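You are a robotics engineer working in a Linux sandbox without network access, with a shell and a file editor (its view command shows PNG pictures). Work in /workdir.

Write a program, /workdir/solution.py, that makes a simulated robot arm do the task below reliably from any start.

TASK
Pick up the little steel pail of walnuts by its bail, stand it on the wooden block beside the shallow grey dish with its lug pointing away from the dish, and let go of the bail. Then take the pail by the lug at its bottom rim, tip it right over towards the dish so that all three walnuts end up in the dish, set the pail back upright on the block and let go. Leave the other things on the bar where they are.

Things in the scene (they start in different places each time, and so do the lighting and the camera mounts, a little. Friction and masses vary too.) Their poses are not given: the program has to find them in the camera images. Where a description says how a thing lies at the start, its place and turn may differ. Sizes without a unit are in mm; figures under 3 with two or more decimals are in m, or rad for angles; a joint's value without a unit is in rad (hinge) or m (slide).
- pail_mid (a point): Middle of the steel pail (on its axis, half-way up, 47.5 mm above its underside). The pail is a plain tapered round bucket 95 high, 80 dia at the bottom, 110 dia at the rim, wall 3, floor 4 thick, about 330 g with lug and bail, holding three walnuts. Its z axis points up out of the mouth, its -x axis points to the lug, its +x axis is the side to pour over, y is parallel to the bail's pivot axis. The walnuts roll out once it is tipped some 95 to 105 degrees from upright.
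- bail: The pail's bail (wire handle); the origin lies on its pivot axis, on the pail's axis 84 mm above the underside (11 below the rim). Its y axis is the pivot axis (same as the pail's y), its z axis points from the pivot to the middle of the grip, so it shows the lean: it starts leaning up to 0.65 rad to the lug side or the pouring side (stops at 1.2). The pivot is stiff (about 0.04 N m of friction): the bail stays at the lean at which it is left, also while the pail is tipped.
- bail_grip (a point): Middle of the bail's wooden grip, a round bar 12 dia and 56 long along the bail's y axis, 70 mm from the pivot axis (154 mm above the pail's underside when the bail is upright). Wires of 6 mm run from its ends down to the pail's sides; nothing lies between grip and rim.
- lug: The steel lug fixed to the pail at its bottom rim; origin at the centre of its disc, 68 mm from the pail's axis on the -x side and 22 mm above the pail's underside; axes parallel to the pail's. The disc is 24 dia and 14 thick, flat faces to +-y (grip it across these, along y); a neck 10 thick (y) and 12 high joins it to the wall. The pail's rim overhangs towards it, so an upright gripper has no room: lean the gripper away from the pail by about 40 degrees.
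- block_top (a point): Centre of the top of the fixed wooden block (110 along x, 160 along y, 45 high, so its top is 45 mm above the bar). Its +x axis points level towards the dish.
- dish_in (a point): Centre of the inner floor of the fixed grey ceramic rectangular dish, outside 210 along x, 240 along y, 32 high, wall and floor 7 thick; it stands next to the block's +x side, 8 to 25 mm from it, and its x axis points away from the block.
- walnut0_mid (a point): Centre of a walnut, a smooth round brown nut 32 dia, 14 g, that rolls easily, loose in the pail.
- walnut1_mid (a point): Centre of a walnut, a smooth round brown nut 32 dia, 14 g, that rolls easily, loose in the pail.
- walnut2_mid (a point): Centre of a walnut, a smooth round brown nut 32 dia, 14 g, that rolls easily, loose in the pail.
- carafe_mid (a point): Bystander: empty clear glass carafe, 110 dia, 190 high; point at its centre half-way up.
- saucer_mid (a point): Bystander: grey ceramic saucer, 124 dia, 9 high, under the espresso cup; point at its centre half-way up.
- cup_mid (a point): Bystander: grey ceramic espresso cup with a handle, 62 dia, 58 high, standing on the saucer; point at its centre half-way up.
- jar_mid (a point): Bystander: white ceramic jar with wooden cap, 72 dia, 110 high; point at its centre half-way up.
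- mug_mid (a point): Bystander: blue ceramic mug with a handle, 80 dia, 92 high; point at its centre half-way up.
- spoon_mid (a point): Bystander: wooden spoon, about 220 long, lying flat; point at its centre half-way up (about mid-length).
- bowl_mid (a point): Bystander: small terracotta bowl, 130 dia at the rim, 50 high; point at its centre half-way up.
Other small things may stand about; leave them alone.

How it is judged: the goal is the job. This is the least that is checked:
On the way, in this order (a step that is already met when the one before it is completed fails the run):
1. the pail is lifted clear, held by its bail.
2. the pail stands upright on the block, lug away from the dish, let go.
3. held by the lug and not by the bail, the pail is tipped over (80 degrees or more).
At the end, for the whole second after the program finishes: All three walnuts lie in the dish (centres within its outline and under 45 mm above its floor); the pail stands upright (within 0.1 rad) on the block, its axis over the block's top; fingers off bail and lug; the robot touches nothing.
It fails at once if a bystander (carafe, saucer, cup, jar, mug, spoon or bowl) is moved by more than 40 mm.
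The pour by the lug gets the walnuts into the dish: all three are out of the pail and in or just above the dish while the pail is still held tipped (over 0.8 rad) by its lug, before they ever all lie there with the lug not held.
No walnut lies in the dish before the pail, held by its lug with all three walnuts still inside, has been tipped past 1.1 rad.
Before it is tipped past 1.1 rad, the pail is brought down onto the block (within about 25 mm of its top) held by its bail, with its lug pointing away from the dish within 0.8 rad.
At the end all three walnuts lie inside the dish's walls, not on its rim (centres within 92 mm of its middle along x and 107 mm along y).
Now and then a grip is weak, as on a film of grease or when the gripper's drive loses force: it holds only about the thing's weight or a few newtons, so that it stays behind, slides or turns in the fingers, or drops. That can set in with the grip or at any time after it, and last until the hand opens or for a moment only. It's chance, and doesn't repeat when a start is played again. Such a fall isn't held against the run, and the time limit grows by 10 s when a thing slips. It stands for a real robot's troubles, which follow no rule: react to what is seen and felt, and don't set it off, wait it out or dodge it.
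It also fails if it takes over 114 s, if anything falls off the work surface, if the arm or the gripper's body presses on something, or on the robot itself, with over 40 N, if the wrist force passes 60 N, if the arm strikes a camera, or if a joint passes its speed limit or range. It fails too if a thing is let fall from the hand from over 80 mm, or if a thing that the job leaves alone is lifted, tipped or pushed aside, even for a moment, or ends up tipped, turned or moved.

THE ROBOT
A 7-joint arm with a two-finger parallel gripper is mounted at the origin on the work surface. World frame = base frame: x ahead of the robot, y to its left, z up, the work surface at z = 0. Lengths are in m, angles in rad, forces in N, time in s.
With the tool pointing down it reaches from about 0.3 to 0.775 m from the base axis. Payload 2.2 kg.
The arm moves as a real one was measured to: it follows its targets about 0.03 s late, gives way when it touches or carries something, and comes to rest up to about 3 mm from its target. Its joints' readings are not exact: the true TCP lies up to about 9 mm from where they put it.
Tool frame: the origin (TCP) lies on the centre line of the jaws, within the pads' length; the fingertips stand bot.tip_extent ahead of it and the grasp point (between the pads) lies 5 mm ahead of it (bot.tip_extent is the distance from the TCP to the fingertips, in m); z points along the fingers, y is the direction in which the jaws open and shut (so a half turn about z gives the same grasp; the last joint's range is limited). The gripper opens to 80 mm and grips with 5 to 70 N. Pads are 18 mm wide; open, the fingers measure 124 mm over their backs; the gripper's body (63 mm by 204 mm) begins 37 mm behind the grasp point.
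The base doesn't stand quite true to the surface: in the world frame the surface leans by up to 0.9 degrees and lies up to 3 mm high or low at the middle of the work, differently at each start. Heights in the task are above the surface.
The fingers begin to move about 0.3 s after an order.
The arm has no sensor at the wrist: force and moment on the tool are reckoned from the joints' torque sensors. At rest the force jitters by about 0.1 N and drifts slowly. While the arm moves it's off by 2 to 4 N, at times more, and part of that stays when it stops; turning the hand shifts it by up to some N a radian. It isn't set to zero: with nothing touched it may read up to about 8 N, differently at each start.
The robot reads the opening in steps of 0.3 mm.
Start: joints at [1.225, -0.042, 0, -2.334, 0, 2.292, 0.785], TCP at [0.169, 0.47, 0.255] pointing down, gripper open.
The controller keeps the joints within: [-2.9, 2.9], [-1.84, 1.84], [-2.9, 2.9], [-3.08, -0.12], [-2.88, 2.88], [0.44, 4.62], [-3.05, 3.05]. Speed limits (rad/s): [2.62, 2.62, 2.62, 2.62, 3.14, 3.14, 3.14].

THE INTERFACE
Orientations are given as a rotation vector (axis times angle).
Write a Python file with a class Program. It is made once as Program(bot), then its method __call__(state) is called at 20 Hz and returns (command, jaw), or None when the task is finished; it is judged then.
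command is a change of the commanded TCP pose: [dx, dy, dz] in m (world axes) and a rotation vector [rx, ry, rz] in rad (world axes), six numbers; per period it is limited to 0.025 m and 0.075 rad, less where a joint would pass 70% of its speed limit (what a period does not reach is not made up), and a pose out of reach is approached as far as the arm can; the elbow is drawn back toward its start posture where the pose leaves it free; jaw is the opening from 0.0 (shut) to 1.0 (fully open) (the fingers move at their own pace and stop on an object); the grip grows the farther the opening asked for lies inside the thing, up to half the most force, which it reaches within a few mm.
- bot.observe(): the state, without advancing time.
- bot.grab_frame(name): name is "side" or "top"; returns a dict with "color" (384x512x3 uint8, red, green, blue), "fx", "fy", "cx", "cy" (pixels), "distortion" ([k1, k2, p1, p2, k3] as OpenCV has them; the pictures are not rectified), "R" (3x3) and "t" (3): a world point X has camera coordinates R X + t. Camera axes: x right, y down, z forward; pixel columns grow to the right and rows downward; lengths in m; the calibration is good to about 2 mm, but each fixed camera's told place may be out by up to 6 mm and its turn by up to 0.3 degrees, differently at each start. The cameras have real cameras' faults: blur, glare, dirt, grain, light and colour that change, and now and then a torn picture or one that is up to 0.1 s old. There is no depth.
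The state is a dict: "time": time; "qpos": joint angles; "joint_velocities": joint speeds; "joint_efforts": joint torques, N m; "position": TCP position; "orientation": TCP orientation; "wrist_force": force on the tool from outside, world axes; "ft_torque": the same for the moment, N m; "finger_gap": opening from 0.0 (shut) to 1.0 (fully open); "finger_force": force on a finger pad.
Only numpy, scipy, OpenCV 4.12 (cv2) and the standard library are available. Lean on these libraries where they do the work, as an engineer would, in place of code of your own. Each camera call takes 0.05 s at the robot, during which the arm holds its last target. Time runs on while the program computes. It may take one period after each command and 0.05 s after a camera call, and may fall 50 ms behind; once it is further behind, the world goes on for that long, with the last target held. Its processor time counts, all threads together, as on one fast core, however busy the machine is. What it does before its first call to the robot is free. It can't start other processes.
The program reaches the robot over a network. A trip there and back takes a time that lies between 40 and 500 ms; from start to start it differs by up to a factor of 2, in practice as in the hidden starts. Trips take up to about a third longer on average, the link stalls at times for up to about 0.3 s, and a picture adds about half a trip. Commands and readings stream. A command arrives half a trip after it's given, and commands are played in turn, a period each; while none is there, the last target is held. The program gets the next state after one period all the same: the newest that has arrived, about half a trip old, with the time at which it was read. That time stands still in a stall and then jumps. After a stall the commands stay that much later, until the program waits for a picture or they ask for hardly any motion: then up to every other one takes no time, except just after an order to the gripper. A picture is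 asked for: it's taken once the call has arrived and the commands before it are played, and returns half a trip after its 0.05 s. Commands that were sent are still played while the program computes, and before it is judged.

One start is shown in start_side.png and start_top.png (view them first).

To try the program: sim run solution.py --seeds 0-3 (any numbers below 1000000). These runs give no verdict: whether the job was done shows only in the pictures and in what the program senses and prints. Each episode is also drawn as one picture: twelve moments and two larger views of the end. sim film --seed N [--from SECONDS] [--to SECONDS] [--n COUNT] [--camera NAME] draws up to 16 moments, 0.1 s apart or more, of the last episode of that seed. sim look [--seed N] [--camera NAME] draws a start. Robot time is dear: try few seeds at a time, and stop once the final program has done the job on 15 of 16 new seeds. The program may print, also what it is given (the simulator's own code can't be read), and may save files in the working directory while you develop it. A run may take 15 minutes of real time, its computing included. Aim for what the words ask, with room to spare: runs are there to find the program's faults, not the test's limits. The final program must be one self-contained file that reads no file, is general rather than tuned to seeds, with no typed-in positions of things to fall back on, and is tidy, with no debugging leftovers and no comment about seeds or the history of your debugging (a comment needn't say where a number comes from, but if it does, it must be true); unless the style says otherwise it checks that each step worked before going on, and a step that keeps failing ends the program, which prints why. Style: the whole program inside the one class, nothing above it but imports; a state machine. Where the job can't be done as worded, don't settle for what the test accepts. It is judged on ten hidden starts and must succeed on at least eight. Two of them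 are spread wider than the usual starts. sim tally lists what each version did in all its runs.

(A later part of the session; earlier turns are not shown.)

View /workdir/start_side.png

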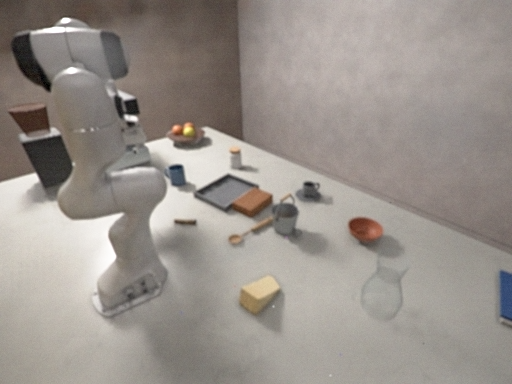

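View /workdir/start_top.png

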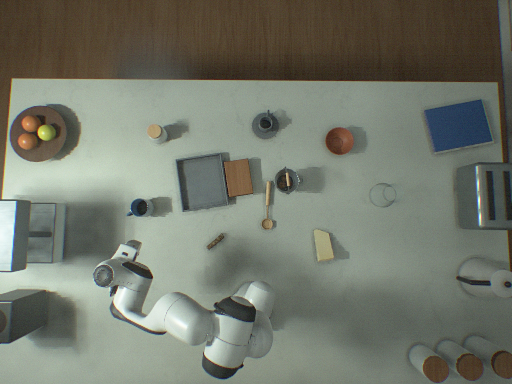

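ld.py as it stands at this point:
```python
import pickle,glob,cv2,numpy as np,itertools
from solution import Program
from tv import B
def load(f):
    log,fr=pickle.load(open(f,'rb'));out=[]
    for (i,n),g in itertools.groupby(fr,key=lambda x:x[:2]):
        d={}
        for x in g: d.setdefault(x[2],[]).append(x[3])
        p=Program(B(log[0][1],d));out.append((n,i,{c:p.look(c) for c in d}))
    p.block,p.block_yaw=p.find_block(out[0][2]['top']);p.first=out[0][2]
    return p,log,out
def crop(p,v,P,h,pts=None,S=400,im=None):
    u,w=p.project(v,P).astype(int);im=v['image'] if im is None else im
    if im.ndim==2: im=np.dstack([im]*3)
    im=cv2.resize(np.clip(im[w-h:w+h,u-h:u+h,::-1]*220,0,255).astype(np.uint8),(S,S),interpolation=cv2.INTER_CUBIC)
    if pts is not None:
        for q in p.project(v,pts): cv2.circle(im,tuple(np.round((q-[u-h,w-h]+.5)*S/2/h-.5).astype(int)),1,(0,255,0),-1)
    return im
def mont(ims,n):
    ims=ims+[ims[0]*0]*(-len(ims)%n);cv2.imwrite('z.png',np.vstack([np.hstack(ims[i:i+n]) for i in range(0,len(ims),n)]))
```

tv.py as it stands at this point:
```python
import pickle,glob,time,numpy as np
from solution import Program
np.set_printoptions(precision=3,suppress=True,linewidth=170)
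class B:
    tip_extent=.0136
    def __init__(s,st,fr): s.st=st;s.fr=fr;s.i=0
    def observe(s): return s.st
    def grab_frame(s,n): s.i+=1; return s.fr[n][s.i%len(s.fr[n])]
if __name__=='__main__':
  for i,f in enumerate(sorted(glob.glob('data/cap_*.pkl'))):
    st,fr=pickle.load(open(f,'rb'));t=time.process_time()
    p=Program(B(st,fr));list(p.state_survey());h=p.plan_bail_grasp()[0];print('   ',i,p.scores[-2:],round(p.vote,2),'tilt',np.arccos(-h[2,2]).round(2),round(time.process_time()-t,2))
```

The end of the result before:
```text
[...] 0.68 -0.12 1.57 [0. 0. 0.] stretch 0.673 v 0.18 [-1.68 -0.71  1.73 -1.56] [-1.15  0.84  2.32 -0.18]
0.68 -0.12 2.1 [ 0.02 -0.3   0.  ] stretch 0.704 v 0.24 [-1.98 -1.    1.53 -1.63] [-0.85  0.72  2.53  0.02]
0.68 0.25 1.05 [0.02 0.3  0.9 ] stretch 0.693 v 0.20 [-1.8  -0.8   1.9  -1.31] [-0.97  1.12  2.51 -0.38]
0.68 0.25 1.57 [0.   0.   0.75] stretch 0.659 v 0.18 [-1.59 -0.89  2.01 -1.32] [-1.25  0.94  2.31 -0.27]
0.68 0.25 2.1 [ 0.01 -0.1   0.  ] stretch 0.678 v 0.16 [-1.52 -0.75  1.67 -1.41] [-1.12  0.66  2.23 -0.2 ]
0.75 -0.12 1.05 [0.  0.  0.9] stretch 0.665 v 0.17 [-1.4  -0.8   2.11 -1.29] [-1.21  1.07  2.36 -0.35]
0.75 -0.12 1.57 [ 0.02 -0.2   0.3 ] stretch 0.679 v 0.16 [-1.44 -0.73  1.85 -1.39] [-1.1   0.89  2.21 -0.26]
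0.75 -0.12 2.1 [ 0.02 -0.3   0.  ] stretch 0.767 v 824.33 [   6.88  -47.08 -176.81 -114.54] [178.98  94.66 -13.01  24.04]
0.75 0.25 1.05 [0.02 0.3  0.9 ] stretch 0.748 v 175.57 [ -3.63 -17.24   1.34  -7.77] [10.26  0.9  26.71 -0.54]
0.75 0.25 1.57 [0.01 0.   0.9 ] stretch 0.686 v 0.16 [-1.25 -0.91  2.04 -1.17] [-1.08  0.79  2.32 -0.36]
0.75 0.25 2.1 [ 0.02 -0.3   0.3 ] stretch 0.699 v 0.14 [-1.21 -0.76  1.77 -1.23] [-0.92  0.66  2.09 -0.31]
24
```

```bash
cd /workdir; cp solution.py v1.py; cat > solution.py <<'E'
import cv2
import numpy as np
from scipy import ndimage, optimize
from scipy.spatial.transform import Rotation


class Program:
    """Carries the pail to the block by its bail, then pours the walnuts out holding it by the lug.

    Each state is a generator that yields one command a period and returns the next state's name:

        survey > touch_block > grasp_bail > carry > set_down > let_go > inspect
               > grasp_lug > pour > let_go > inspect > end

    A step that goes wrong leads to let_go, and inspect then decides from the pictures how to go on.
    A pail's pose is (foot, yaw, lean): the middle of its underside, its x axis, and the bail's lean.
    Places are kept as the top camera sees them; adding `offset` gives them as the arm reads them.
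    """

    PERIOD = 0.05
    UP = np.array([0.0, 0.0, 1.0])

    BLOCK = np.array([0.055, 0.08, 0.045])  # half length, half width, height
    LUG = np.array([-0.068, 0.0, 0.022])
    FOOT_RADIUS, RIM_RADIUS, PAIL_HEIGHT = 0.04, 0.055, 0.095

    MAX_GAP = 0.08
    FINGERTIPS = np.array([0.009, 0.009])  # half size of the shut fingertips along the tool's x and y
    FIRM_GRIP = 20.0
    OVERLOAD = 32.0

    CARRY_HEIGHT = 0.08  # of the pail's underside: clears the cup on its saucer
    STAND_X = -0.005  # where the pail is stood, along the block's x
    HAND_LEAN = np.radians(38)
    LUG_DEPTH = 0.004  # of the lug's centre ahead of the TCP

    TRIES = {"survey": 3, "touch_block": 2, "grasp_bail": 4, "grasp_lug": 4, "ease_off": 3}

    def __init__(self, bot):
        cv2.setNumThreads(1)
        self.bot = bot
        self.now = bot.observe()
        self.position = np.array(self.now["position"])
        self.rotation = Rotation.from_rotvec(self.now["orientation"]).as_matrix()
        self.home = self.position, self.rotation
        self.idle_force = np.array(self.now["wrist_force"])
        self.jaw = 1.0
        self.offset = np.zeros(3)
        self.block = self.block_yaw = self.block_axes = None
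        self.pail = self.carafe = self.first_view = None
        self.shift = self.skew = self.swivel = 0.0
        self.full_tilt = np.radians(113)
        self.machine = self.run("survey")

    def __call__(self, state):
        self.now = state
        command = next(self.machine, None)
        return None if command is None else (command, self.jaw)

    def run(self, name):
        """Play the states in turn, counting tries and breaking off when the tool is pressed too hard."""
        tries_left = dict(self.TRIES)
        while name:
            if name in tries_left:
                if not tries_left[name]:
                    print(f"Giving up: the step '{name}' keeps failing.")
                    return
                tries_left[name] -= 1
            state = getattr(self, "state_" + name)()
            try:
                while name in ("ease_off", "let_go") or not self.overloaded:
                    yield next(state)
                print(f"The tool met an obstacle during '{name}'.")
                name = "ease_off"
            except StopIteration as finished:
                name = finished.value

    # ------------------------------------------------------------------ states

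    def state_survey(self):
        """Find the block, the pail and the one bystander tall enough to be in the hand's way."""
        yield from self.hold(self.PERIOD)
        top = self.first_view = self.look("top", 4)
        block = self.find_block(top)
        if block is None:
            print("The block is not to be seen.")
            return "survey"
        self.block, self.block_yaw = block
        self.block_axes = self.turn("z", self.block_yaw)
        self.pail = self.find_pail_on_bar(top)
        if self.pail is None:
            print("The pail is not to be seen.")
            return "survey"
        self.carafe = self.find_carafe(top)
        self.shift, self.skew, self.swivel = self.plan_pour()
        return "touch_block"

    def state_touch_block(self):
        """Feel the fixed block's top and two sides, to learn how arm and camera disagree."""
        top = self.block + self.UP * (self.BLOCK[2] + self.bot.tip_extent)
        side_x, side_y = self.BLOCK[:2] + self.FINGERTIPS
        probes = (([0.028, 0.052, 0.0], -self.UP),
                  ([side_x, 0.052, -0.007], -self.block_axes[:, 0]),
                  ([0.028, side_y, -0.007], -self.block_axes[:, 1]))
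        self.jaw = 0.0
        yield from self.swing(top + self.block_axes @ probes[0][0] + self.UP * 0.11, self.hand(self.block_yaw))
        for spot, inward in probes:
            expected = top + self.block_axes @ spot + self.offset
            start = expected - inward * 0.02
            yield from self.glide(np.r_[start[:2], max(start[2], top[2] + self.offset[2] + 0.01)])
            yield from self.glide(start, speed=0.04)
            contact = yield from self.press(inward, 0.045)
            if contact is None:
                print("The block was not felt where it was seen.")
                return "touch_block"
            self.offset += inward * ((contact - expected) @ inward)
            yield from self.glide(np.r_[(contact - inward * 0.008)[:2], top[2] + self.offset[2] + 0.012])
        yield from self.glide(self.block + self.UP * 0.22, speed=0.2)
        return "grasp_bail"

    def state_grasp_bail(self):
        """Pinch the grip, then turn the bail upright so that the pail will hang straight below it."""
        foot, yaw, lean = self.pail
        foot = foot + self.offset
        hand = self.plan_bail_grasp()
        self.jaw = 0.7
        yield from self.swing(foot + self.grip_point(yaw, lean) - hand[:, 2] * 0.09, hand)
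        yield from self.glide(foot + self.grip_point(yaw, lean), speed=0.08)
        yield from self.settle(0.002)
        yield from self.set_gap(0.0)
        if not self.holding_firmly:
            print("No firm hold on the bail.")
            return "let_go"
        for s in self.ramp(abs(lean) / 0.6):
            yield self.step(foot + self.grip_point(yaw, lean * (1 - s)), self.about_pivot(yaw, -lean * s) @ hand)
        return "carry"

    def state_carry(self):
        """Lift the pail and take it over the block, turning the lug away from the dish."""
        foot, yaw, _ = self.pail
        picked_at = self.position
        lifted = picked_at + self.UP * (self.CARRY_HEIGHT - foot[2])
        yield from self.while_holding(self.glide(lifted, speed=0.07))
        if self.holding and not self.holding_firmly:
            print("The hold on the bail has gone weak; putting the pail back.")
            yield from self.while_holding(self.glide(picked_at, speed=0.08))
            return "let_go"
        hand = self.turn("z", self.block_yaw + self.skew - yaw) @ self.rotation
        over_block = np.r_[(self.stand(self.shift) + self.offset)[:2], lifted[2]]
        yield from self.while_holding(self.swing(over_block, hand, speed=0.16))
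        if not self.holding:
            print("The bail slipped out of the fingers.")
            return "let_go"
        return "set_down"

    def state_set_down(self):
        """Lower the pail until the block takes its weight."""
        standing = self.stand(self.shift) + self.offset + self.grip_point(0.0, 0.0)
        yield from self.while_holding(self.glide(standing + self.UP * 0.015, speed=0.04))
        yield from self.settle(0.004)
        if not self.holding:
            print("The bail slipped out of the fingers over the block.")
        elif (yield from self.press(-self.UP, 0.032)) is None:
            print("The block was not felt under the pail.")
        return "let_go"

    def state_let_go(self):
        yield from self.set_gap(0.05)
        yield from self.glide(self.position - self.rotation[:, 2] * 0.055)
        return "inspect"

    def state_ease_off(self):
        """Take the target back to where the tool is, which ends the pressing."""
        yield from self.glide(np.array(self.now["position"]), self.measured_rotation, speed=0.2)
        return "let_go"

    def state_inspect(self):
        """From the starting pose, where the arm hides nothing, see what is left to do."""
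        position, rotation = self.home
        if self.position[2] < position[2] - 0.02:
            yield from self.glide(np.r_[self.position[:2], position[2]], speed=0.18)
        yield from self.swing(position, rotation)
        for frames in (3, 5):
            top = self.look("top", frames)
            self.pail = self.find_pail_on_block(top) or self.find_pail_on_bar(top)
            if self.pail:
                break
        else:
            print("Giving up: the pail is not to be seen standing upright.")
            return None
        yield from self.settle(0.006)

        foot, yaw, _ = self.pail
        place = (foot - self.block) @ self.block_axes
        on_block = place[2] > 0 and np.all(np.abs(place[:2]) < self.BLOCK[:2] - 0.02)
        if on_block and self.count_walnuts(top) >= 3:
            print("Done: three walnuts lie in the dish and the pail stands on the block.")
            return None
        facing = abs(self.wrap(yaw - self.block_yaw - self.skew)) < 0.35
        return "grasp_lug" if on_block and facing else "grasp_bail"

    def state_grasp_lug(self):
        foot, yaw, _ = self.pail
        hand = self.hand(yaw, self.HAND_LEAN)
        goal = foot + self.offset + self.turn("z", yaw) @ self.LUG - hand[:, 2] * self.LUG_DEPTH
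        before = goal - hand[:, 2] * 0.06
        self.jaw = 0.7
        yield from self.swing(np.r_[before[:2], 0.25], self.hand(yaw, 0.3))
        yield from self.glide(before, hand, speed=0.14)
        yield from self.glide(goal, speed=0.06)
        yield from self.settle(0.0012)
        yield from self.set_gap(0.0)
        if not self.holding_firmly or not 0.012 < self.gap < 0.017:
            print("No firm hold on the lug's disc.")
            return "let_go"
        return "pour"

    def state_pour(self):
        """Tip the pail, wait for the walnuts, and bring it back; turn back early if the hold fails."""
        grasped_at = self.position
        tilts = self.full_tilt * self.ramp(5.0)
        path = self.pour_path(self.pail, self.swivel, tilts)
        unloaded, lift = self.now["wrist_force"][2], 0.0

        def follow(index):
            """Go to a pose of the path, rising as far as a pail that has shifted in the fingers needs."""
            nonlocal lift
            push = self.now["wrist_force"][2] - unloaded
            lift = np.clip(lift + np.clip((push - 5.0) * 5e-5, -1e-4, 1e-3), 0.0, 0.03)
            return self.step(path[index][0] + self.offset + self.UP * lift, path[index][1])

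        yield from self.glide(path[0][0] + self.offset, speed=0.02)
        for reached, tilt in enumerate(tilts):
            yield follow(reached)
            if not self.holding or (tilt < 1.0 and not self.holding_firmly):
                print("The hold on the lug failed; turning back.")
                break
        else:
            for _ in range(round(1.5 / self.PERIOD)):
                yield follow(reached)
            self.full_tilt = np.radians(125)
        for index in range(reached, -1, -1):
            if not self.holding and tilts[index] > 1.2:
                print("The lug slipped out of the fingers with the pail tipped over.")
                return "let_go"
            yield follow(index)
        yield from self.glide(grasped_at, speed=0.02)
        yield from self.hold(0.2)
        return "let_go"

    # ----------------------------------------------------------------- sensing

    @property
    def gap(self):
        return self.now["finger_gap"] * self.MAX_GAP

    @property
    def holding(self):
        return self.gap > 0.005

    @property
    def holding_firmly(self):
        return 0.008 < self.gap < 0.02 and self.now["finger_force"] > self.FIRM_GRIP

    @property
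    def overloaded(self):
        return np.linalg.norm(self.now["wrist_force"] - self.idle_force) > self.OVERLOAD

    @property
    def measured_rotation(self):
        return Rotation.from_rotvec(self.now["orientation"]).as_matrix()

    # ------------------------------------------------------------------ motion

    def step(self, position, rotation):
        """The command that takes the target to the given pose."""
        command = np.r_[position - self.position, Rotation.from_matrix(rotation @ self.rotation.T).as_rotvec()]
        self.position, self.rotation = position, rotation
        return command

    def ramp(self, seconds):
        """Smooth progress from 0 to 1, one value a period."""
        count = max(int(np.ceil(seconds / self.PERIOD)), 6)
        return (1 - np.cos(np.linspace(0, np.pi, count + 1)[1:])) / 2

    def hold(self, seconds):
        for _ in range(round(seconds / self.PERIOD)):
            yield np.zeros(6)

    def glide(self, position, rotation=None, speed=0.1, spin=0.7, yaw=0.0):
        """Move in a straight line; `yaw` is the part of the turn to be made about the vertical."""
        origin, first = self.position, self.rotation
        rotation = first if rotation is None else rotation
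        rest = Rotation.from_matrix(self.turn("z", -yaw) @ rotation @ first.T).as_rotvec()
        seconds = max(np.linalg.norm(position - origin) / speed, np.linalg.norm(rest + yaw * self.UP) / spin)
        for s in self.ramp(seconds):
            hand = self.turn("z", s * yaw) @ Rotation.from_rotvec(s * rest).as_matrix() @ first
            yield self.step(origin + s * (position - origin), hand)

    def swing(self, position, rotation, speed=0.25):
        """Glide, turning the way round and at a pace that the last joint can follow."""
        yaw = self.heading(position, rotation) - self.heading(self.position, self.rotation)
        twist = self.twist(position, rotation) - self.twist(self.position, self.rotation)
        spin = 0.9 * min(1.0, (abs(yaw) + 0.3) / (abs(twist) + 0.01))
        yield from self.glide(position, rotation, speed, spin, yaw)

    def while_holding(self, motion):
        """Play a motion for as long as there is something between the fingers."""
        while self.holding and (command := next(motion, None)) is not None:
            yield command

    def come_to_rest(self):
        """Wait until the commands sent have been played and the tool stands still."""
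        yield from self.hold(0.25)
        track = []
        for _ in range(40):
            yield np.zeros(6)
            time, position = self.now["time"], self.now["position"]
            track.append((time, position))
            recent = [p for t, p in track if t > time - 0.26]
            still = time - track[0][0] > 0.2 and len(recent) > 2 and np.ptp(recent, axis=0).max() < 0.0006
            if still and (np.linalg.norm(position - self.position) < 0.005 or len(track) > 20):
                return

    def settle(self, tolerance):
        """Wait for the arm and trim away what it falls short of its target."""
        for _ in range(3):
            yield from self.come_to_rest()
            miss = self.position - self.now["position"]
            turn = Rotation.from_matrix(self.rotation @ self.measured_rotation.T).as_rotvec()
            if np.linalg.norm(miss) < tolerance and np.linalg.norm(turn) < 0.03:
                return
            count = 3 + int(np.linalg.norm(miss) / 0.003 + np.linalg.norm(turn) / 0.03)
            for _ in range(count):
                yield np.r_[miss, turn] / count
            yield from self.hold(0.1)

    def press(self, direction, depth):
        """Creep on until something pushes back, and stop there; returns that place, or None."""
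        origin, pushes, empty = self.position, [], not self.holding
        for _ in range(int(depth / 0.0006)):
            yield self.step(self.position + direction * 0.0006, self.rotation)
            pushes.append(-self.now["wrist_force"] @ direction)
            if len(pushes) < 6:
                continue
            rise = min(pushes[-2:]) - np.median(pushes[-24:-4])
            touched = (self.now["finger_force"] > 0.8 or rise > 6.0) if empty else rise > 3.5
            if touched:
                contact = np.array(self.now["position"])
                yield self.step(origin + direction * ((contact - origin) @ direction), self.rotation)
                return contact
        return None

    def set_gap(self, gap):
        """Order an opening and wait until the fingers reach it or stop on something."""
        self.jaw = gap / self.MAX_GAP
        yield from self.hold(0.4)
        for _ in range(40):
            if abs(self.gap - gap) < 0.002 or (gap < self.gap and self.holding_firmly):
                break
            yield np.zeros(6)
        yield from self.hold(0.15)

    # ---------------------------------------------------------------- geometry

    @staticmethod
    def turn(axis, angle):
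        return Rotation.from_euler(axis, angle).as_matrix()

    @staticmethod
    def wrap(angle):
        return (angle + np.pi) % (2 * np.pi) - np.pi

    @staticmethod
    def grid(xs, ys, zs):
        return np.stack(np.meshgrid(xs, ys, zs, indexing="ij"), axis=-1).reshape(-1, 3)

    def lattice(self, xs, ys, z):
        return self.grid(xs, ys, [z]).reshape(len(xs), len(ys), 3)

    @staticmethod
    def ring(radius, z, count=40):
        angles = np.linspace(0, 2 * np.pi, count, endpoint=False)
        return np.stack([radius * np.cos(angles), radius * np.sin(angles), np.full(count, z)], axis=-1)

    @staticmethod
    def hand(yaw, lean=0.0):
        """Tool pointing down, its x axis along `yaw`, its fingers swung that way by `lean`."""
        return Rotation.from_euler("ZYX", [yaw, -lean, np.pi]).as_matrix()

    def twist(self, position, rotation):
        """Roughly the last joint's angle for a pose with the tool pointing down."""
        bearing = np.arctan2(position[1], position[0])
        return self.wrap(bearing + np.pi / 4 - np.arctan2(rotation[1, 0], rotation[0, 0]))

    def heading(self, position, rotation):
        """The tool's yaw, unwrapped as the last joint has it."""
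        return np.arctan2(position[1], position[0]) + np.pi / 4 - self.twist(position, rotation)

    @staticmethod
    def stretch(position, rotation):
        """Distance from shoulder to wrist for a tool pose; the straight arm spans 0.719 m."""
        flange = position - 0.2056 * rotation[:, 2] - [0, 0, 0.333]
        along = flange @ rotation[:, 2]
        return np.hypot(along, np.sqrt(flange @ flange - along ** 2) - 0.088)

    @staticmethod
    def grip_point(yaw, lean):
        """Middle of the bail's grip, from the upright pail's foot."""
        out = 0.07 * np.sin(lean)
        return np.stack([out * np.cos(yaw), out * np.sin(yaw), 0.084 + 0.07 * np.cos(lean)], axis=-1)

    def about_pivot(self, yaw, angle):
        return self.turn("z", yaw) @ self.turn("y", angle) @ self.turn("z", -yaw)

    def stand(self, shift):
        """The pail's place on the block."""
        return self.block + self.block_axes @ [self.STAND_X, shift, self.BLOCK[2]]

    # ---------------------------------------------------------------- planning

    def plan_bail_grasp(self):
        """The hand's orientation on the bail: clear of the carafe, near upright, with little turning."""
        foot, yaw, lean = self.pail
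        neck = self.carafe - foot + np.vstack([self.ring(0.03, z, 16) for z in (0.15, 0.17, 0.19)])

        def room(hand, bail):
            from_body = (neck - self.grip_point(yaw, bail)) @ hand - [0, 0, -0.082]
            return (np.abs(from_body) - [0.032, 0.102, 0.05]).max(axis=1).min()

        def cost(hand):
            righted = self.about_pivot(yaw, -lean) @ hand
            final = self.turn("z", self.block_yaw + self.skew - yaw) @ righted
            crowding = max(0.025 - min(room(hand, lean), room(righted, 0.0)), 0)
            twist = max(abs(self.twist(foot, hand)), abs(self.twist(self.block, final)))
            turning = abs(self.heading(self.block, final) - self.heading(foot, hand))
            reaching = abs(self.heading(foot, hand) - self.heading(self.position, self.rotation))
            return (1000 * crowding + 50 * max(twist - 2.6, 0) + 10 * (hand[2, 2] + righted[2, 2])
                    + turning + 0.3 * reaching)

        return min((self.hand(yaw + side) @ self.turn("x", tilt)
                    for side in (-np.pi / 2, np.pi / 2) for tilt in np.linspace(-0.6, 0.6, 13)), key=cost)

    def pour_path(self, pail, swivel, tilts):
        """Tool poses that roll the pail over its front edge and then over the block's, just clear of both.

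        The walnuts have little way to fall, and the block catches a pail that turns in the fingers.
        """
        foot, yaw, lean = pail
        start, skew = (foot - self.block) @ self.block_axes, self.wrap(yaw - self.block_yaw)
        flare = self.RIM_RADIUS - self.FOOT_RADIUS
        wall = [self.ring(self.FOOT_RADIUS + flare * s, self.PAIL_HEIGHT * s, 24) for s in np.linspace(0, 1, 48)]
        grip = self.grip_point(0.0, lean) + self.grid([0.006], [-0.03, 0.03], [0.004])
        body = np.vstack(wall + [grip]) - self.LUG
        wall_level = np.arctan2(self.PAIL_HEIGHT, flare)
        toe, edge = np.array([self.FOOT_RADIUS, 0, 0]), np.array([self.BLOCK[0], start[1], self.BLOCK[2]])
        poses = []
        for tilt in tilts:
            share = (1 - np.cos(np.pi * min(tilt / 1.8, 1))) / 2
            pivot = start + toe + [share * (-0.01 - start[0]), 0, 0]
            lug = pivot + self.turn("y", min(tilt, wall_level)) @ (self.LUG - toe)
            lug = edge + self.turn("y", max(tilt - wall_level, 0)) @ (lug - edge)
            lug += (1 - share) * (self.turn("z", skew) @ self.LUG - self.LUG)
            axes = self.turn("z", skew + share * swivel) @ self.turn("y", tilt)
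            points = body @ axes.T + lug
            # Heights of the block, the dish's near wall and the dish's floor along the block's x.
            ground = np.interp(points[:, 0], [0.056, 0.066, 0.088, 0.106], [self.BLOCK[2], 0.032, 0.032, 0.009])
            lug[2] += (ground - points[:, 2]).max() + 0.0025
            hand = self.block_axes @ axes @ self.hand(0.0, self.HAND_LEAN)
            poses.append((self.block + self.block_axes @ lug - self.LUG_DEPTH * hand[:, 2], hand))
        return poses

    def plan_pour(self):
        """The least sideways shift, skew on the block and swivel while tipping that keep the pour in reach."""
        def strain(option):
            shift, skew, swivel = option
            pail = self.stand(shift), self.block_yaw + skew, 0.0
            return max(self.stretch(*pose) for pose in self.pour_path(pail, swivel, np.radians([0, 85, 125])))

        options = self.grid([0.0, 0.01, 0.02], np.linspace(-0.3, 0.3, 7), np.linspace(-0.3, 0.9, 9))
        options = options[np.argsort(np.abs(options) @ [8, 1.5, 1] + 5 * options[:, 1] ** 2)]
        for option in options:
            if strain(option) < 0.685:
                return option
        return min(options, key=strain)

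    # ------------------------------------------------------------------ vision

    def look(self, camera, count):
        """A view with grain and torn frames voted out, its colours relative to the bar's."""
        frames = [self.bot.grab_frame(camera) for _ in range(count)]
        image = np.sort([f["color"] for f in frames], axis=0)[1:-1].mean(axis=0, dtype=np.float32) + 4
        small = cv2.resize(image, None, fx=0.25, fy=0.25, interpolation=cv2.INTER_AREA)
        bar = cv2.medianBlur(np.clip(small, 1, 255).astype(np.uint8), 31).astype(np.float32)
        bar = cv2.resize(cv2.GaussianBlur(bar, (0, 0), 3), image.shape[1::-1])
        return dict(frames[0], image=image / bar)

    @staticmethod
    def project(view, points):
        """Pixels of world points, for arrays too large for cv2.projectPoints and its Jacobians."""
        cam = points @ view["R"].T + view["t"]
        x, y = cam[..., 0] / cam[..., 2], cam[..., 1] / cam[..., 2]
        if np.any(view["distortion"]):
            k1, k2, p1, p2, k3 = view["distortion"]
            r2 = x * x + y * y
            gain = 1 + r2 * (k1 + r2 * (k2 + r2 * k3))
            x, y = (x * gain + 2 * p1 * x * y + p2 * (r2 + 2 * x * x),
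                    y * gain + 2 * p2 * x * y + p1 * (r2 + 2 * y * y))
        return np.stack([view["fx"] * x + view["cx"], view["fy"] * y + view["cy"]], axis=-1).astype(np.float32)

    @staticmethod
    def read(image, pixels):
        rows = np.float32(pixels).reshape(len(pixels), -1, 2)
        values = cv2.remap(image, rows, None, cv2.INTER_LINEAR, borderMode=cv2.BORDER_REPLICATE)
        return values.reshape(pixels.shape[:-1] + image.shape[2:])

    def sample(self, view, image, points):
        return self.read(image, self.project(view, points))

    def area(self, step, z):
        """A level lattice over the part of the bar ahead of the arm."""
        return self.lattice(np.arange(0.2, 0.85, step), np.arange(-0.72, 0.5, step), z)

    @staticmethod
    def warmth(view):
        """High for wood and walnuts, nil for the bar and for grey things, in light or shade."""
        return np.clip(np.log(view["image"][..., 0] / view["image"][..., 2]), 0, 0.55)

    @staticmethod
    def peaks(score, places, count):
        tops = score == ndimage.maximum_filter(score, 7)
        return places[tops][np.argsort(-score[tops])[:count]]

    @staticmethod
    def climb(score, start, steps):
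        """The local maximum of `score` near `start`, and its value."""
        simplex = np.vstack([start, start + np.diag(steps)])
        best = optimize.minimize(lambda v: -score(v), start, method="Nelder-Mead",
                                 options=dict(initial_simplex=simplex, xatol=2e-4, fatol=1e-4, maxfev=250))
        return best.x, -best.fun

    def find_block(self, top):
        """The middle of the block's underside and the yaw that points to the dish, or None."""
        image = top["image"]
        places = self.area(0.006, self.BLOCK[2])
        warm = self.sample(top, np.minimum(self.warmth(top), 0.3) / 0.3, places)
        span = np.arange(-20, 21) * 0.006
        cells = self.lattice(span, span, 0.0)
        yaws = np.arange(0, np.pi, np.pi / 24)
        scores = []
        for yaw in yaws:
            out = (np.abs(cells @ self.turn("z", yaw)) - self.BLOCK).max(axis=-1)
            inside, around = out < 0, (out > 0.004) & (out < 0.02)
            scores.append(cv2.filter2D(warm, -1, inside / inside.sum() - around / around.sum()))
        k, i, j = np.unravel_index(np.argmax(scores), np.shape(scores))
        if scores[k][i, j] < 0.4:
            return None

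        red = cv2.GaussianBlur(image[..., 0] - image[..., 2], (0, 0), 0.6)
        along = np.linspace(-0.85, 0.85, 14)
        square = np.vstack([self.grid([-1, 1], along, [1]), self.grid(along, [-1, 1], [1])])
        bands = np.stack([square * (self.BLOCK + [d, d, 0]) for d in (-0.0035, 0.0035)])

        def sharpness(v):
            inner, outer = self.sample(top, red, bands @ self.turn("z", v[2]).T + [v[0], v[1], 0])
            return (inner - outer).mean()

        (x, y, yaw), _ = self.climb(sharpness, np.r_[places[i, j, :2], yaws[k]], [0.004, 0.004, 0.06])
        middle = np.array([x, y, 0.0])
        dish = self.grid(np.linspace(0.09, 0.25, 9), np.linspace(-0.09, 0.09, 9), [0.007])

        def lightness(angle):
            return np.percentile(self.sample(top, image, dish @ self.turn("z", angle).T + middle), 75)

        return middle, min((yaw, yaw - np.pi), key=lightness)

    def find_carafe(self, top):
        """Where the carafe stands: from above, its belly and mouth show as thin dark circles."""
        grey = cv2.GaussianBlur(np.log(top["image"].mean(axis=2)), (0, 0), 0.6)
        lines = np.minimum(cv2.morphologyEx(grey, cv2.MORPH_BLACKHAT, np.ones((5, 5), np.uint8)), 0.08)
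        radii = np.hypot(*np.mgrid[-20:21, -20:21]) * 0.004
        score = 0
        for radius, z, weight in ((0.054, 0.05, 2), (0.027, 0.185, 1)):
            off = np.abs(radii - radius)
            on, beside = off < 0.003, (off > 0.006) & (off < 0.013)
            plane = self.sample(top, lines, self.area(0.004, z))
            score = score + weight * cv2.filter2D(plane, -1, on / on.sum() - beside / beside.sum())
        clear = cv2.blur(self.sample(top, grey, self.area(0.004, 0.05)), (17, 17)) > -0.55
        return self.peaks(score * clear, self.area(0.004, 0.0), 1)[0]

    def outline_score(self, top, not_steel, feet):
        """How much of the outline of a pail standing at each of `feet` shows as an edge, from 0 to 1."""
        eye = -top["R"].T @ top["t"]
        feet, rays = feet[..., None, :], self.ring(1.0, 0.0)
        rim = feet + self.UP * self.PAIL_HEIGHT + self.RIM_RADIUS * rays
        base = eye + (feet + self.FOOT_RADIUS * rays - eye) * (1 - self.PAIL_HEIGHT / (eye[2] - feet[..., 2:]))
        edge = np.where(((base - rim) * rays).sum(axis=-1, keepdims=True) > 0, base, rim)
        inner, outer = (self.sample(top, not_steel, edge + d * rays) for d in (-0.004, 0.004))
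        return np.tanh(np.maximum(outer - inner, 0) / 0.3).mean(axis=-1)

    def grip_score(self, top, wood, foot, yaw, lean):
        """How much the place of the bail's grip looks like a thin, light wooden bar."""
        across = np.stack([np.cos(yaw), np.sin(yaw), 0 * yaw], axis=-1)[..., None, :]
        along = np.linspace(-0.025, 0.025, 13)[:, None] * np.cross(self.UP, across)
        line = (foot + self.grip_point(yaw, lean))[..., None, :] + along
        a, b, c, d = (self.sample(top, wood, line + o * across) for o in (-0.011, -0.0025, 0.0025, 0.011))
        ridge = (b + c - 0.7 * (a + d)) / 2
        return ridge.mean(axis=-1) - 0.5 * ridge.std(axis=-1)

    def fit_pail(self, top, places, allowed):
        """The upright pail's pose, up to a half turn, among the allowed places; None if it is not there."""
        image, warm = top["image"], self.warmth(top)
        not_steel = cv2.GaussianBlur(np.minimum(image[..., 0], 1) + warm, (0, 0), 0.6)
        wood = image @ np.float32([0.8, 0.35, -1.0])
        yaws, leans, _ = self.grid(np.arange(0, np.pi, 0.08), np.arange(-1.2, 1.21, 0.05), [0]).T
        height = places[0, 0, 2]

        def match(v):
            foot = np.r_[v[:2], height]
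            return self.outline_score(top, not_steel, foot) ** 2 * self.grip_score(top, wood, foot, *v[2:])

        best, best_score = None, 0.045
        for place in self.peaks(self.outline_score(top, not_steel, places) * allowed, places, 6):
            k = np.argmax(self.grip_score(top, wood, place, yaws, leans))
            (x, y, yaw, lean), score = self.climb(match, np.r_[place[:2], yaws[k], leans[k]], [0.003, 0.003, 0.05, 0.04])
            foot = np.array([x, y, height])
            grey_wall = np.median(self.sample(top, warm, foot + self.ring(0.047, self.PAIL_HEIGHT))) < 0.3
            if grey_wall and score > best_score:
                best, best_score = (foot, yaw, lean), score
        return best

    def lug_vote(self, view, image, pail):
        """Positive if the lug shows on the pail's -x side, negative if it shows on the other."""
        foot, yaw, _ = pail
        rings = np.vstack([self.ring(self.FOOT_RADIUS, 0.0), self.ring(self.RIM_RADIUS, self.PAIL_HEIGHT)])
        hull = cv2.convexHull(self.project(view, foot + rings))[:, 0]
        disc = self.LUG + self.grid(np.linspace(-0.009, 0.009, 5), [-0.005, 0, 0.005], [-0.007, 0, 0.007])

        def evidence(angle):
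            """Whether the unhidden part of a lug at this side stands out from what lies left and right of it."""
            pixels = self.project(view, foot + disc @ self.turn("z", angle).T)
            seen = np.array([cv2.pointPolygonTest(hull, p.tolist(), True) < -1.7 for p in pixels])
            if seen.sum() < 3:
                return 0.0
            pixels = pixels[seen]
            out = pixels.mean(axis=0) - hull.mean(axis=0)
            aside = np.array([-out[1], out[0]]) / np.linalg.norm(out)
            aside *= np.ptp(pixels @ aside) + 3
            left, middle, right = (self.read(image, pixels + k * aside) for k in (-1, 0, 1))
            contrast = np.abs(middle - np.clip(middle, np.minimum(left, right), np.maximum(left, right))).mean()
            return seen.mean() * np.log((contrast + 0.004) / 0.025)

        return evidence(yaw) - evidence(yaw + np.pi)

    @staticmethod
    def half_turned(pail):
        foot, yaw, lean = pail
        return foot, yaw - np.pi, -lean

    def find_pail_on_bar(self, top):
        places = self.area(0.006, 0.0)
        beside_block = np.any(np.abs((places - self.block) @ self.block_axes) > self.BLOCK + 0.03, axis=-1)
        pail = self.fit_pail(top, places, beside_block)
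        if pail is None:
            return None
        views = top, self.look("side", 4)
        vote = sum(self.lug_vote(view, np.log(view["image"].mean(axis=2)), pail) for view in views)
        return pail if vote > 0 else self.half_turned(pail)

    def find_pail_on_block(self, top):
        spots = self.lattice(np.linspace(-0.048, 0.048, 25), np.linspace(-0.072, 0.072, 37), self.BLOCK[2])
        pail = self.fit_pail(top, self.block + spots @ self.block_axes.T, True)
        if pail is None:
            return None
        change = np.log(top["image"] / self.first_view["image"])
        expected = np.cos(pail[1] - self.block_yaw)
        return pail if self.lug_vote(top, change, pail) + expected > 0 else self.half_turned(pail)

    def count_walnuts(self, top):
        """How many walnut-sized brown spots lie in the dish."""
        spots = self.lattice(np.arange(0.072, 0.29, 0.002), np.arange(-0.14, 0.141, 0.002), 0.023)
        warm = self.sample(top, self.warmth(top), self.block + spots @ self.block_axes.T)
        warm = cv2.GaussianBlur(warm, (0, 0), 3.5, borderType=cv2.BORDER_CONSTANT)
        threshold, count = max(0.1, 0.5 * warm.max()), 0
        while warm.max() > threshold:
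            cv2.circle(warm, cv2.minMaxLoc(warm)[3], 13, 0, -1)
            count += 1
        return count
E
cat > ld.py <<'E'
import pickle,glob,cv2,numpy as np,itertools
from solution import Program
np.set_printoptions(precision=3,suppress=True,linewidth=170)
class B:
    tip_extent=.0136
    def __init__(s,st,fr): s.st=st;s.fr=fr;s.i=0
    def observe(s): return s.st
    def grab_frame(s,n): s.i+=1; return s.fr[n][s.i%len(s.fr[n])]
class P(Program):
    sc=[];vt=[]
    def climb(s,f,a,b):
        r=Program.climb(f,a,b)
        if len(a)==4: s.sc.append(r[1])
        return r
    def lug_vote(s,*a): r=super().lug_vote(*a);s.vt.append(r);return r
    def pop(s): r=np.sort(s.sc)[::-1][:3],np.array(s.vt);s.sc.clear();s.vt.clear();return r
def load(f):
    log,fr=pickle.load(open(f,'rb'));out=[];p0=None
    for (i,n),g in itertools.groupby(fr,key=lambda x:x[:2]):
        d={}
        for x in g: d.setdefault(x[2],[]).append(x[3])
        p=P(B(log[0][1],d));out.append((n,i,{c:p.look(c,len(d[c])) for c in d}));p0=p0 or p
    list(p0.state_survey());p0.pop()
    return p0,log,out
def crop(p,v,P,h,pts=None,S=400,im=None):
    u,w=p.project(v,P).astype(int);im=v['image'] if im is None else im
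    if im.ndim==2: im=np.dstack([im]*3)
    im=im[w-h:w+h,u-h:u+h,::-1]
    im=cv2.resize(np.clip(im/np.percentile(im,95)*230,0,255).astype(np.uint8),(S,S),interpolation=cv2.INTER_CUBIC)
    if pts is not None:
        for q in p.project(v,pts): cv2.circle(im,tuple(np.round((q-[u-h,w-h]+.5)*S/2/h-.5).astype(int)),1,(0,0,255),-1)
    return im
def model(p,pl):
    f,y,l=pl;R=p.turn('z',y)
    return np.vstack([f+p.ring(.055,.095,16),f+p.grip_point(y,l)+p.grid([0],[-.028,0,.028],[0])@R.T,f+(p.LUG+p.grid([-.012,0,.012],[-.007,.007],[0]))@R.T])
def mont(ims,n):
    ims=ims+[ims[0]*0]*(-len(ims)%n);cv2.imwrite('z.png',np.vstack([np.hstack(ims[i:i+n]) for i in range(0,len(ims),n)]))
E
cat > tv.py <<'E'
from ld import *
ims=[]
for i,f in enumerate(sorted(glob.glob('data/cap_*.pkl'))):
    p=P(B(*pickle.load(open(f,'rb'))));list(p.state_survey());a=p.pop();t=p.first_view
    r=p.find_pail_on_block(t);h=p.plan_bail_grasp()
    print(i,p.block[:2],round(p.block_yaw,2),p.pail[0][:2],'lean %.2f'%p.pail[2],*a,'empty',p.pop()[0][:1],r,p.count_walnuts(t),'car',p.carafe[:2],'%.2f'%np.linalg.norm(p.carafe-p.pail[0]),np.array([p.shift,p.skew,p.swivel]))
    if i>=16: ims+=[crop(p,v,p.pail[0]+[0,0,.07],h,model(p,p.pail),240) for v,h in((t,25),(p.look('side',4),32))]
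mont(ims,8)
for f in sorted(glob.glob('data/run_88*')):
    p,log,o=load(f)
    for k in o[1:]:
        pl=p.find_pail_on_block(k[2]['top']);print(f,k[0],*p.pop(),pl[1]-p.block_yaw,p.count_walnuts(k[2]['top']))
E
python3 tv.py
```

View /workdir/z.png

```text
0 [ 0.566 -0.039] 1.28 [ 0.509 -0.318] lean 0.16 [0.147 0.034 0.03 ] [-2.286 -1.681] empty [0.009] None 0 car [ 0.368 -0.504] 0.23 [0. 0. 0.]
1 [0.577 0.166] 1.84 [ 0.454 -0.427] lean 0.57 [0.152 0.02  0.015] [1.112 2.624] empty [0.011] None 0 car [ 0.456 -0.576] 0.15 [0. 0. 0.]
2 [0.453 0.018] 1.33 [ 0.386 -0.224] lean -0.26 [0.161 0.045 0.025] [0.462 0.451] empty [0.008] None 0 car [ 0.472 -0.524] 0.31 [0. 0. 0.]
3 [0.547 0.016] 1.61 [ 0.459 -0.402] lean 0.51 [0.105 0.028 0.007] [2.166 0.223] empty [0.006] None 0 car [ 0.456 -0.54 ] 0.14 [0. 0. 0.]
4 [0.563 0.047] 1.5 [ 0.507 -0.322] lean 0.31 [0.098 0.038 0.032] [-2.423 -1.064] empty [0.006] None 0 car [ 0.452 -0.568] 0.25 [0. 0. 0.]
5 [ 0.641 -0.063] 1.31 [ 0.538 -0.292] lean -0.01 [0.133 0.032 0.009] [-3.28  0.95] empty [0.006] None 7 car [ 0.44  -0.532] 0.26 [0.   0.   0.15]
6 [ 0.592 -0.032] 1.44 [ 0.513 -0.241] lean 0.24 [0.126 0.034 0.02 ] [-1.353 -2.247] empty [0.01] None 0 car [ 0.456 -0.584] 0.35 [0. 0. 0.]
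7 [ 0.584 -0.015] 1.4 [ 0.564 -0.255] lean -0.59 [0.126 0.031 0.017] [1.633 2.233] empty [0.005] None 0 car [ 0.396 -0.532] 0.32 [0. 0. 0.]
8 [ 0.51  -0.026] 1.73 [ 0.367 -0.311] lean -0.60 [0.085 0.027 0.012] [ 1.031 -0.229] empty [0.009] None 1 car [ 0.388 -0.592] 0.28 [0. 0. 0.]
9 [0.596 0.044] 1.73 [ 0.522 -0.269] lean 0.48 [0.133 0.029 0.024] [1.724 0.182] empty [0.009] None 0 car [ 0.468 -0.516] 0.25 [0. 0. 0.]
10 [ 0.476 -0.059] 1.29 [ 0.475 -0.39 ] lean -0.19 [0.092 0.026 0.018] [-2.732 -0.972] empty [0.01] None 0 car [ 0.388 -0.616] 0.24 [0. 0. 0.]
11 [0.473 0.079] 1.35 [ 0.484 -0.297] lean 0.03 [0.132 0.022 0.022] [-3.248 -0.828] empty [0.01] None 0 car [ 0.364 -0.588] 0.31 [0. 0. 0.]
12 [0.458 0.181] 1.38 [ 0.616 -0.203] lean -0.52 [0.085 0.029 0.018] [2.543 0.646] empty [0.014] None 0 car [ 0.424 -0.548] 0.39 [0.   0.   0.15]
13 [ 0.682 -0.038] 1.43 [ 0.463 -0.244] lean 0.31 [0.122 0.028 0.022] [ 1.033 -0.316] empty [0.01] None 0 car [ 0.488 -0.62 ] 0.38 [0.01 0.   0.15]
14 [0.677 0.117] 1.79 [ 0.462 -0.27 ] lean 0.23 [0.124 0.018 0.018] [2.028 0.547] empty [0.01] None 0 car [ 0.396 -0.624] 0.36 [0. 0. 0.]
15 [0.444 0.112] 1.3 [ 0.583 -0.1  ] lean 0.33 [0.081 0.032 0.019] [ 1.274 -0.193] empty [0.013] None 0 car [ 0.412 -0.58 ] 0.51 [0. 0. 0.]
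16 [0.464 0.114] 1.57 [ 0.564 -0.301] lean -0.57 [0.046 0.036 0.034] [-0.948 -0.9  ] empty [0.009] None 1 car [ 0.412 -0.544] 0.29 [0. 0. 0.]
17 [0.545 0.121] 1.51 [ 0.433 -0.397] lean 0.12 [0.18  0.044 0.025] [-2.471  0.191] empty [0.009] None 0 car [0.616 0.332] 0.75 [0. 0. 0.]
18 [0.522 0.139] 1.43 [ 0.452 -0.405] lean 0.34 [0.107 0.022 0.022] [-1.988 -1.646] empty [0.01] None 3 car [ 0.456 -0.58 ] 0.18 [0.01 0.   0.  ]
19 [ 0.44  -0.047] 1.67 [ 0.464 -0.286] lean 0.21 [0.099 0.051 0.036] [-2.219 -2.197] empty [0.008] None 0 car [ 0.388 -0.528] 0.25 [0. 0. 0.]
20 [0.614 0.132] 1.62 [ 0.499 -0.318] lean -0.10 [0.074 0.03  0.03 ] [-3.117 -0.591] empty [0.024] None 0 car [ 0.36  -0.516] 0.24 [0.   0.   0.15]
21 [0.495 0.006] 1.66 [ 0.414 -0.196] lean -0.24 [0.084 0.024 0.023] [2.697 0.667] empty [0.02] None 0 car [ 0.412 -0.6  ] 0.40 [0. 0. 0.]
22 [ 0.45  -0.093] 1.7 [ 0.468 -0.253] lean 0.55 [0.139 0.03  0.029] [ 0.746 -0.003] empty [0.012] None 0 car [ 0.4 -0.5] 0.26 [0. 0. 0.]
23 [0.528 0.117] 1.32 [ 0.517 -0.332] lean 0.54 [0.116 0.031 0.021] [1.579 1.443] empty [0.01] None 0 car [ 0.352 -0.56 ] 0.28 [0.   0.   0.15]
24 [0.464 0.109] 1.47 [ 0.489 -0.307] lean 0.40 [0.082 0.032 0.014] [1.887 1.33 ] empty [0.014] None 0 car [ 0.668 -0.46 ] 0.24 [0. 0. 0.]
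25 [0.631 0.091] 1.31 [ 0.386 -0.331] lean 0.33 [0.112 0.036 0.021] [0.962 2.305] empty [0.005] None 0 car [ 0.428 -0.552] 0.23 [0.   0.   0.45]
26 [0.581 0.089] 1.32 [ 0.478 -0.304] lean -0.30 [0.15  0.025 0.021] [-3.812  0.501] empty [0.01] None 0 car [ 0.388 -0.536] 0.25 [0.  0.  0.3]
27 [0.461 0.025] 1.83 [ 0.513 -0.124] lean 0.45 [0.119 0.03  0.018] [ 1.99  -1.529] empty [0.009] None 0 car [ 0.356 -0.484] 0.39 [0. 0. 0.]
28 [0.583 0.046] 1.7 [ 0.561 -0.297] lean 0.35 [0.109 0.033 0.02 ] [2.827 0.804] empty [0.005] None 4 car [ 0.368 -0.588] 0.35 [0. 0. 0.]
29 [0.541 0.157] 1.42 [ 0.563 -0.218] lean 0.55 [0.092 0.027 0.023] [1.678 0.903] empty [0.021] None 1 car [ 0.408 -0.568] 0.38 [0.01 0.   0.15]
30 [0.56  0.018] 1.48 [ 0.387 -0.323] lean -0.42 [0.11  0.03  0.017] [2.013 1.754] empty [0.01] None 0 car [ 0.372 -0.58 ] 0.26 [0. 0. 0.]
31 [0.603 0.115] 1.58 [ 0.559 -0.321] lean 0.24 [0.093 0.022 0.018] [2.835 0.048] empty [0.009] None 0 car [ 0.412 -0.548] 0.27 [0.01 0.   0.  ]
32 [ 0.568 -0.002] 1.45 [ 0.488 -0.355] lean 0.33 [0.092 0.037 0.027] [1.963 0.072] empty [0.017] None 0 car [ 0.436 -0.528] 0.18 [0. 0. 0.]
33 [0.497 0.03 ] 1.65 [ 0.39  -0.214] lean -0.49 [0.148 0.039 0.027] [-2.784 -0.188] empty [0.016] None 0 car [ 0.392 -0.532] 0.32 [0. 0. 0.]
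34 [ 0.504 -0.005] 1.46 [ 0.604 -0.271] lean 0.40 [0.102 0.021 0.018] [ 1.179 -0.219] empty [0.019] None 0 car [ 0.436 -0.576] 0.35 [0. 0. 0.]
35 [0.526 0.04 ] 1.49 [ 0.49  -0.442] lean 0.52 [0.11  0.024 0.02 ] [ 2.364 -0.085] empty [0.009] None 0 car [ 0.416 -0.568] 0.15 [0. 0. 0.]
36 [0.48  0.152] 1.33 [ 0.457 -0.223] lean 0.55 [0.072 0.022 0.012] [2.264 0.865] empty [0.006] None 5 car [ 0.38  -0.552] 0.34 [0.   0.   0.15]
37 [0.533 0.168] 1.3 [ 0.518 -0.136] lean -0.47 [0.058 0.026 0.02 ] [-1.133  0.291] empty [0.013] None 0 car [ 0.444 -0.54 ] 0.41 [0.   0.   0.45]
38 [ 0.578 -0.03 ] 1.56 [ 0.618 -0.211] lean 0.21 [0.081 0.024 0.016] [-1.487 -0.776] empty [0.007] None 0 car [ 0.46  -0.508] 0.34 [0. 0. 0.]
39 [ 0.517 -0.09 ] 1.49 [ 0.389 -0.374] lean 0.01 [0.14  0.027 0.024] [-1.941 -3.161] empty [0.017] None 0 car [ 0.42  -0.528] 0.16 [0. 0. 0.]
data/run_884191207.pkl inspect [0.151 0.008 0.007] [2.373] -0.018299057563901933 0
data/run_884191979.pkl inspect [0.113 0.02  0.015] [1.777] -0.024755602531235876 0
data/run_884197190.pkl inspect [0.131 0.012 0.011] [2.393] -0.03517243403196724 7
data/run_884198524.pkl inspect [0.076 0.023 0.013] [1.659] 0.032083289512284674 0
data/run_886861979.pkl inspect [0.13  0.033 0.01 ] [1.678] -0.017201104142131163 0
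data/run_886861979.pkl verify [0.172 0.007 0.005] [1.007] 0.0040398691701926115 3
data/run_886868524.pkl inspect [0.084 0.02  0.014] [1.337] 0.00648591089370032 0
data/run_886868524.pkl verify [0.104 0.01  0.01 ] [1.208] -0.020725238382205857 3
data/run_886871207.pkl inspect [0.118 0.009 0.009] [2.028] -0.021064598503123033 0
data/run_886871207.pkl verify [0.155 0.011 0.008] [1.878] -0.015039579791442215 3
data/run_886877190.pkl inspect [0.098 0.01  0.007] [2.853] -0.03884439448071597 7
data/run_886877190.pkl verify [0.116 0.04  0.005] [1.964] -0.05179057667643816 4
```

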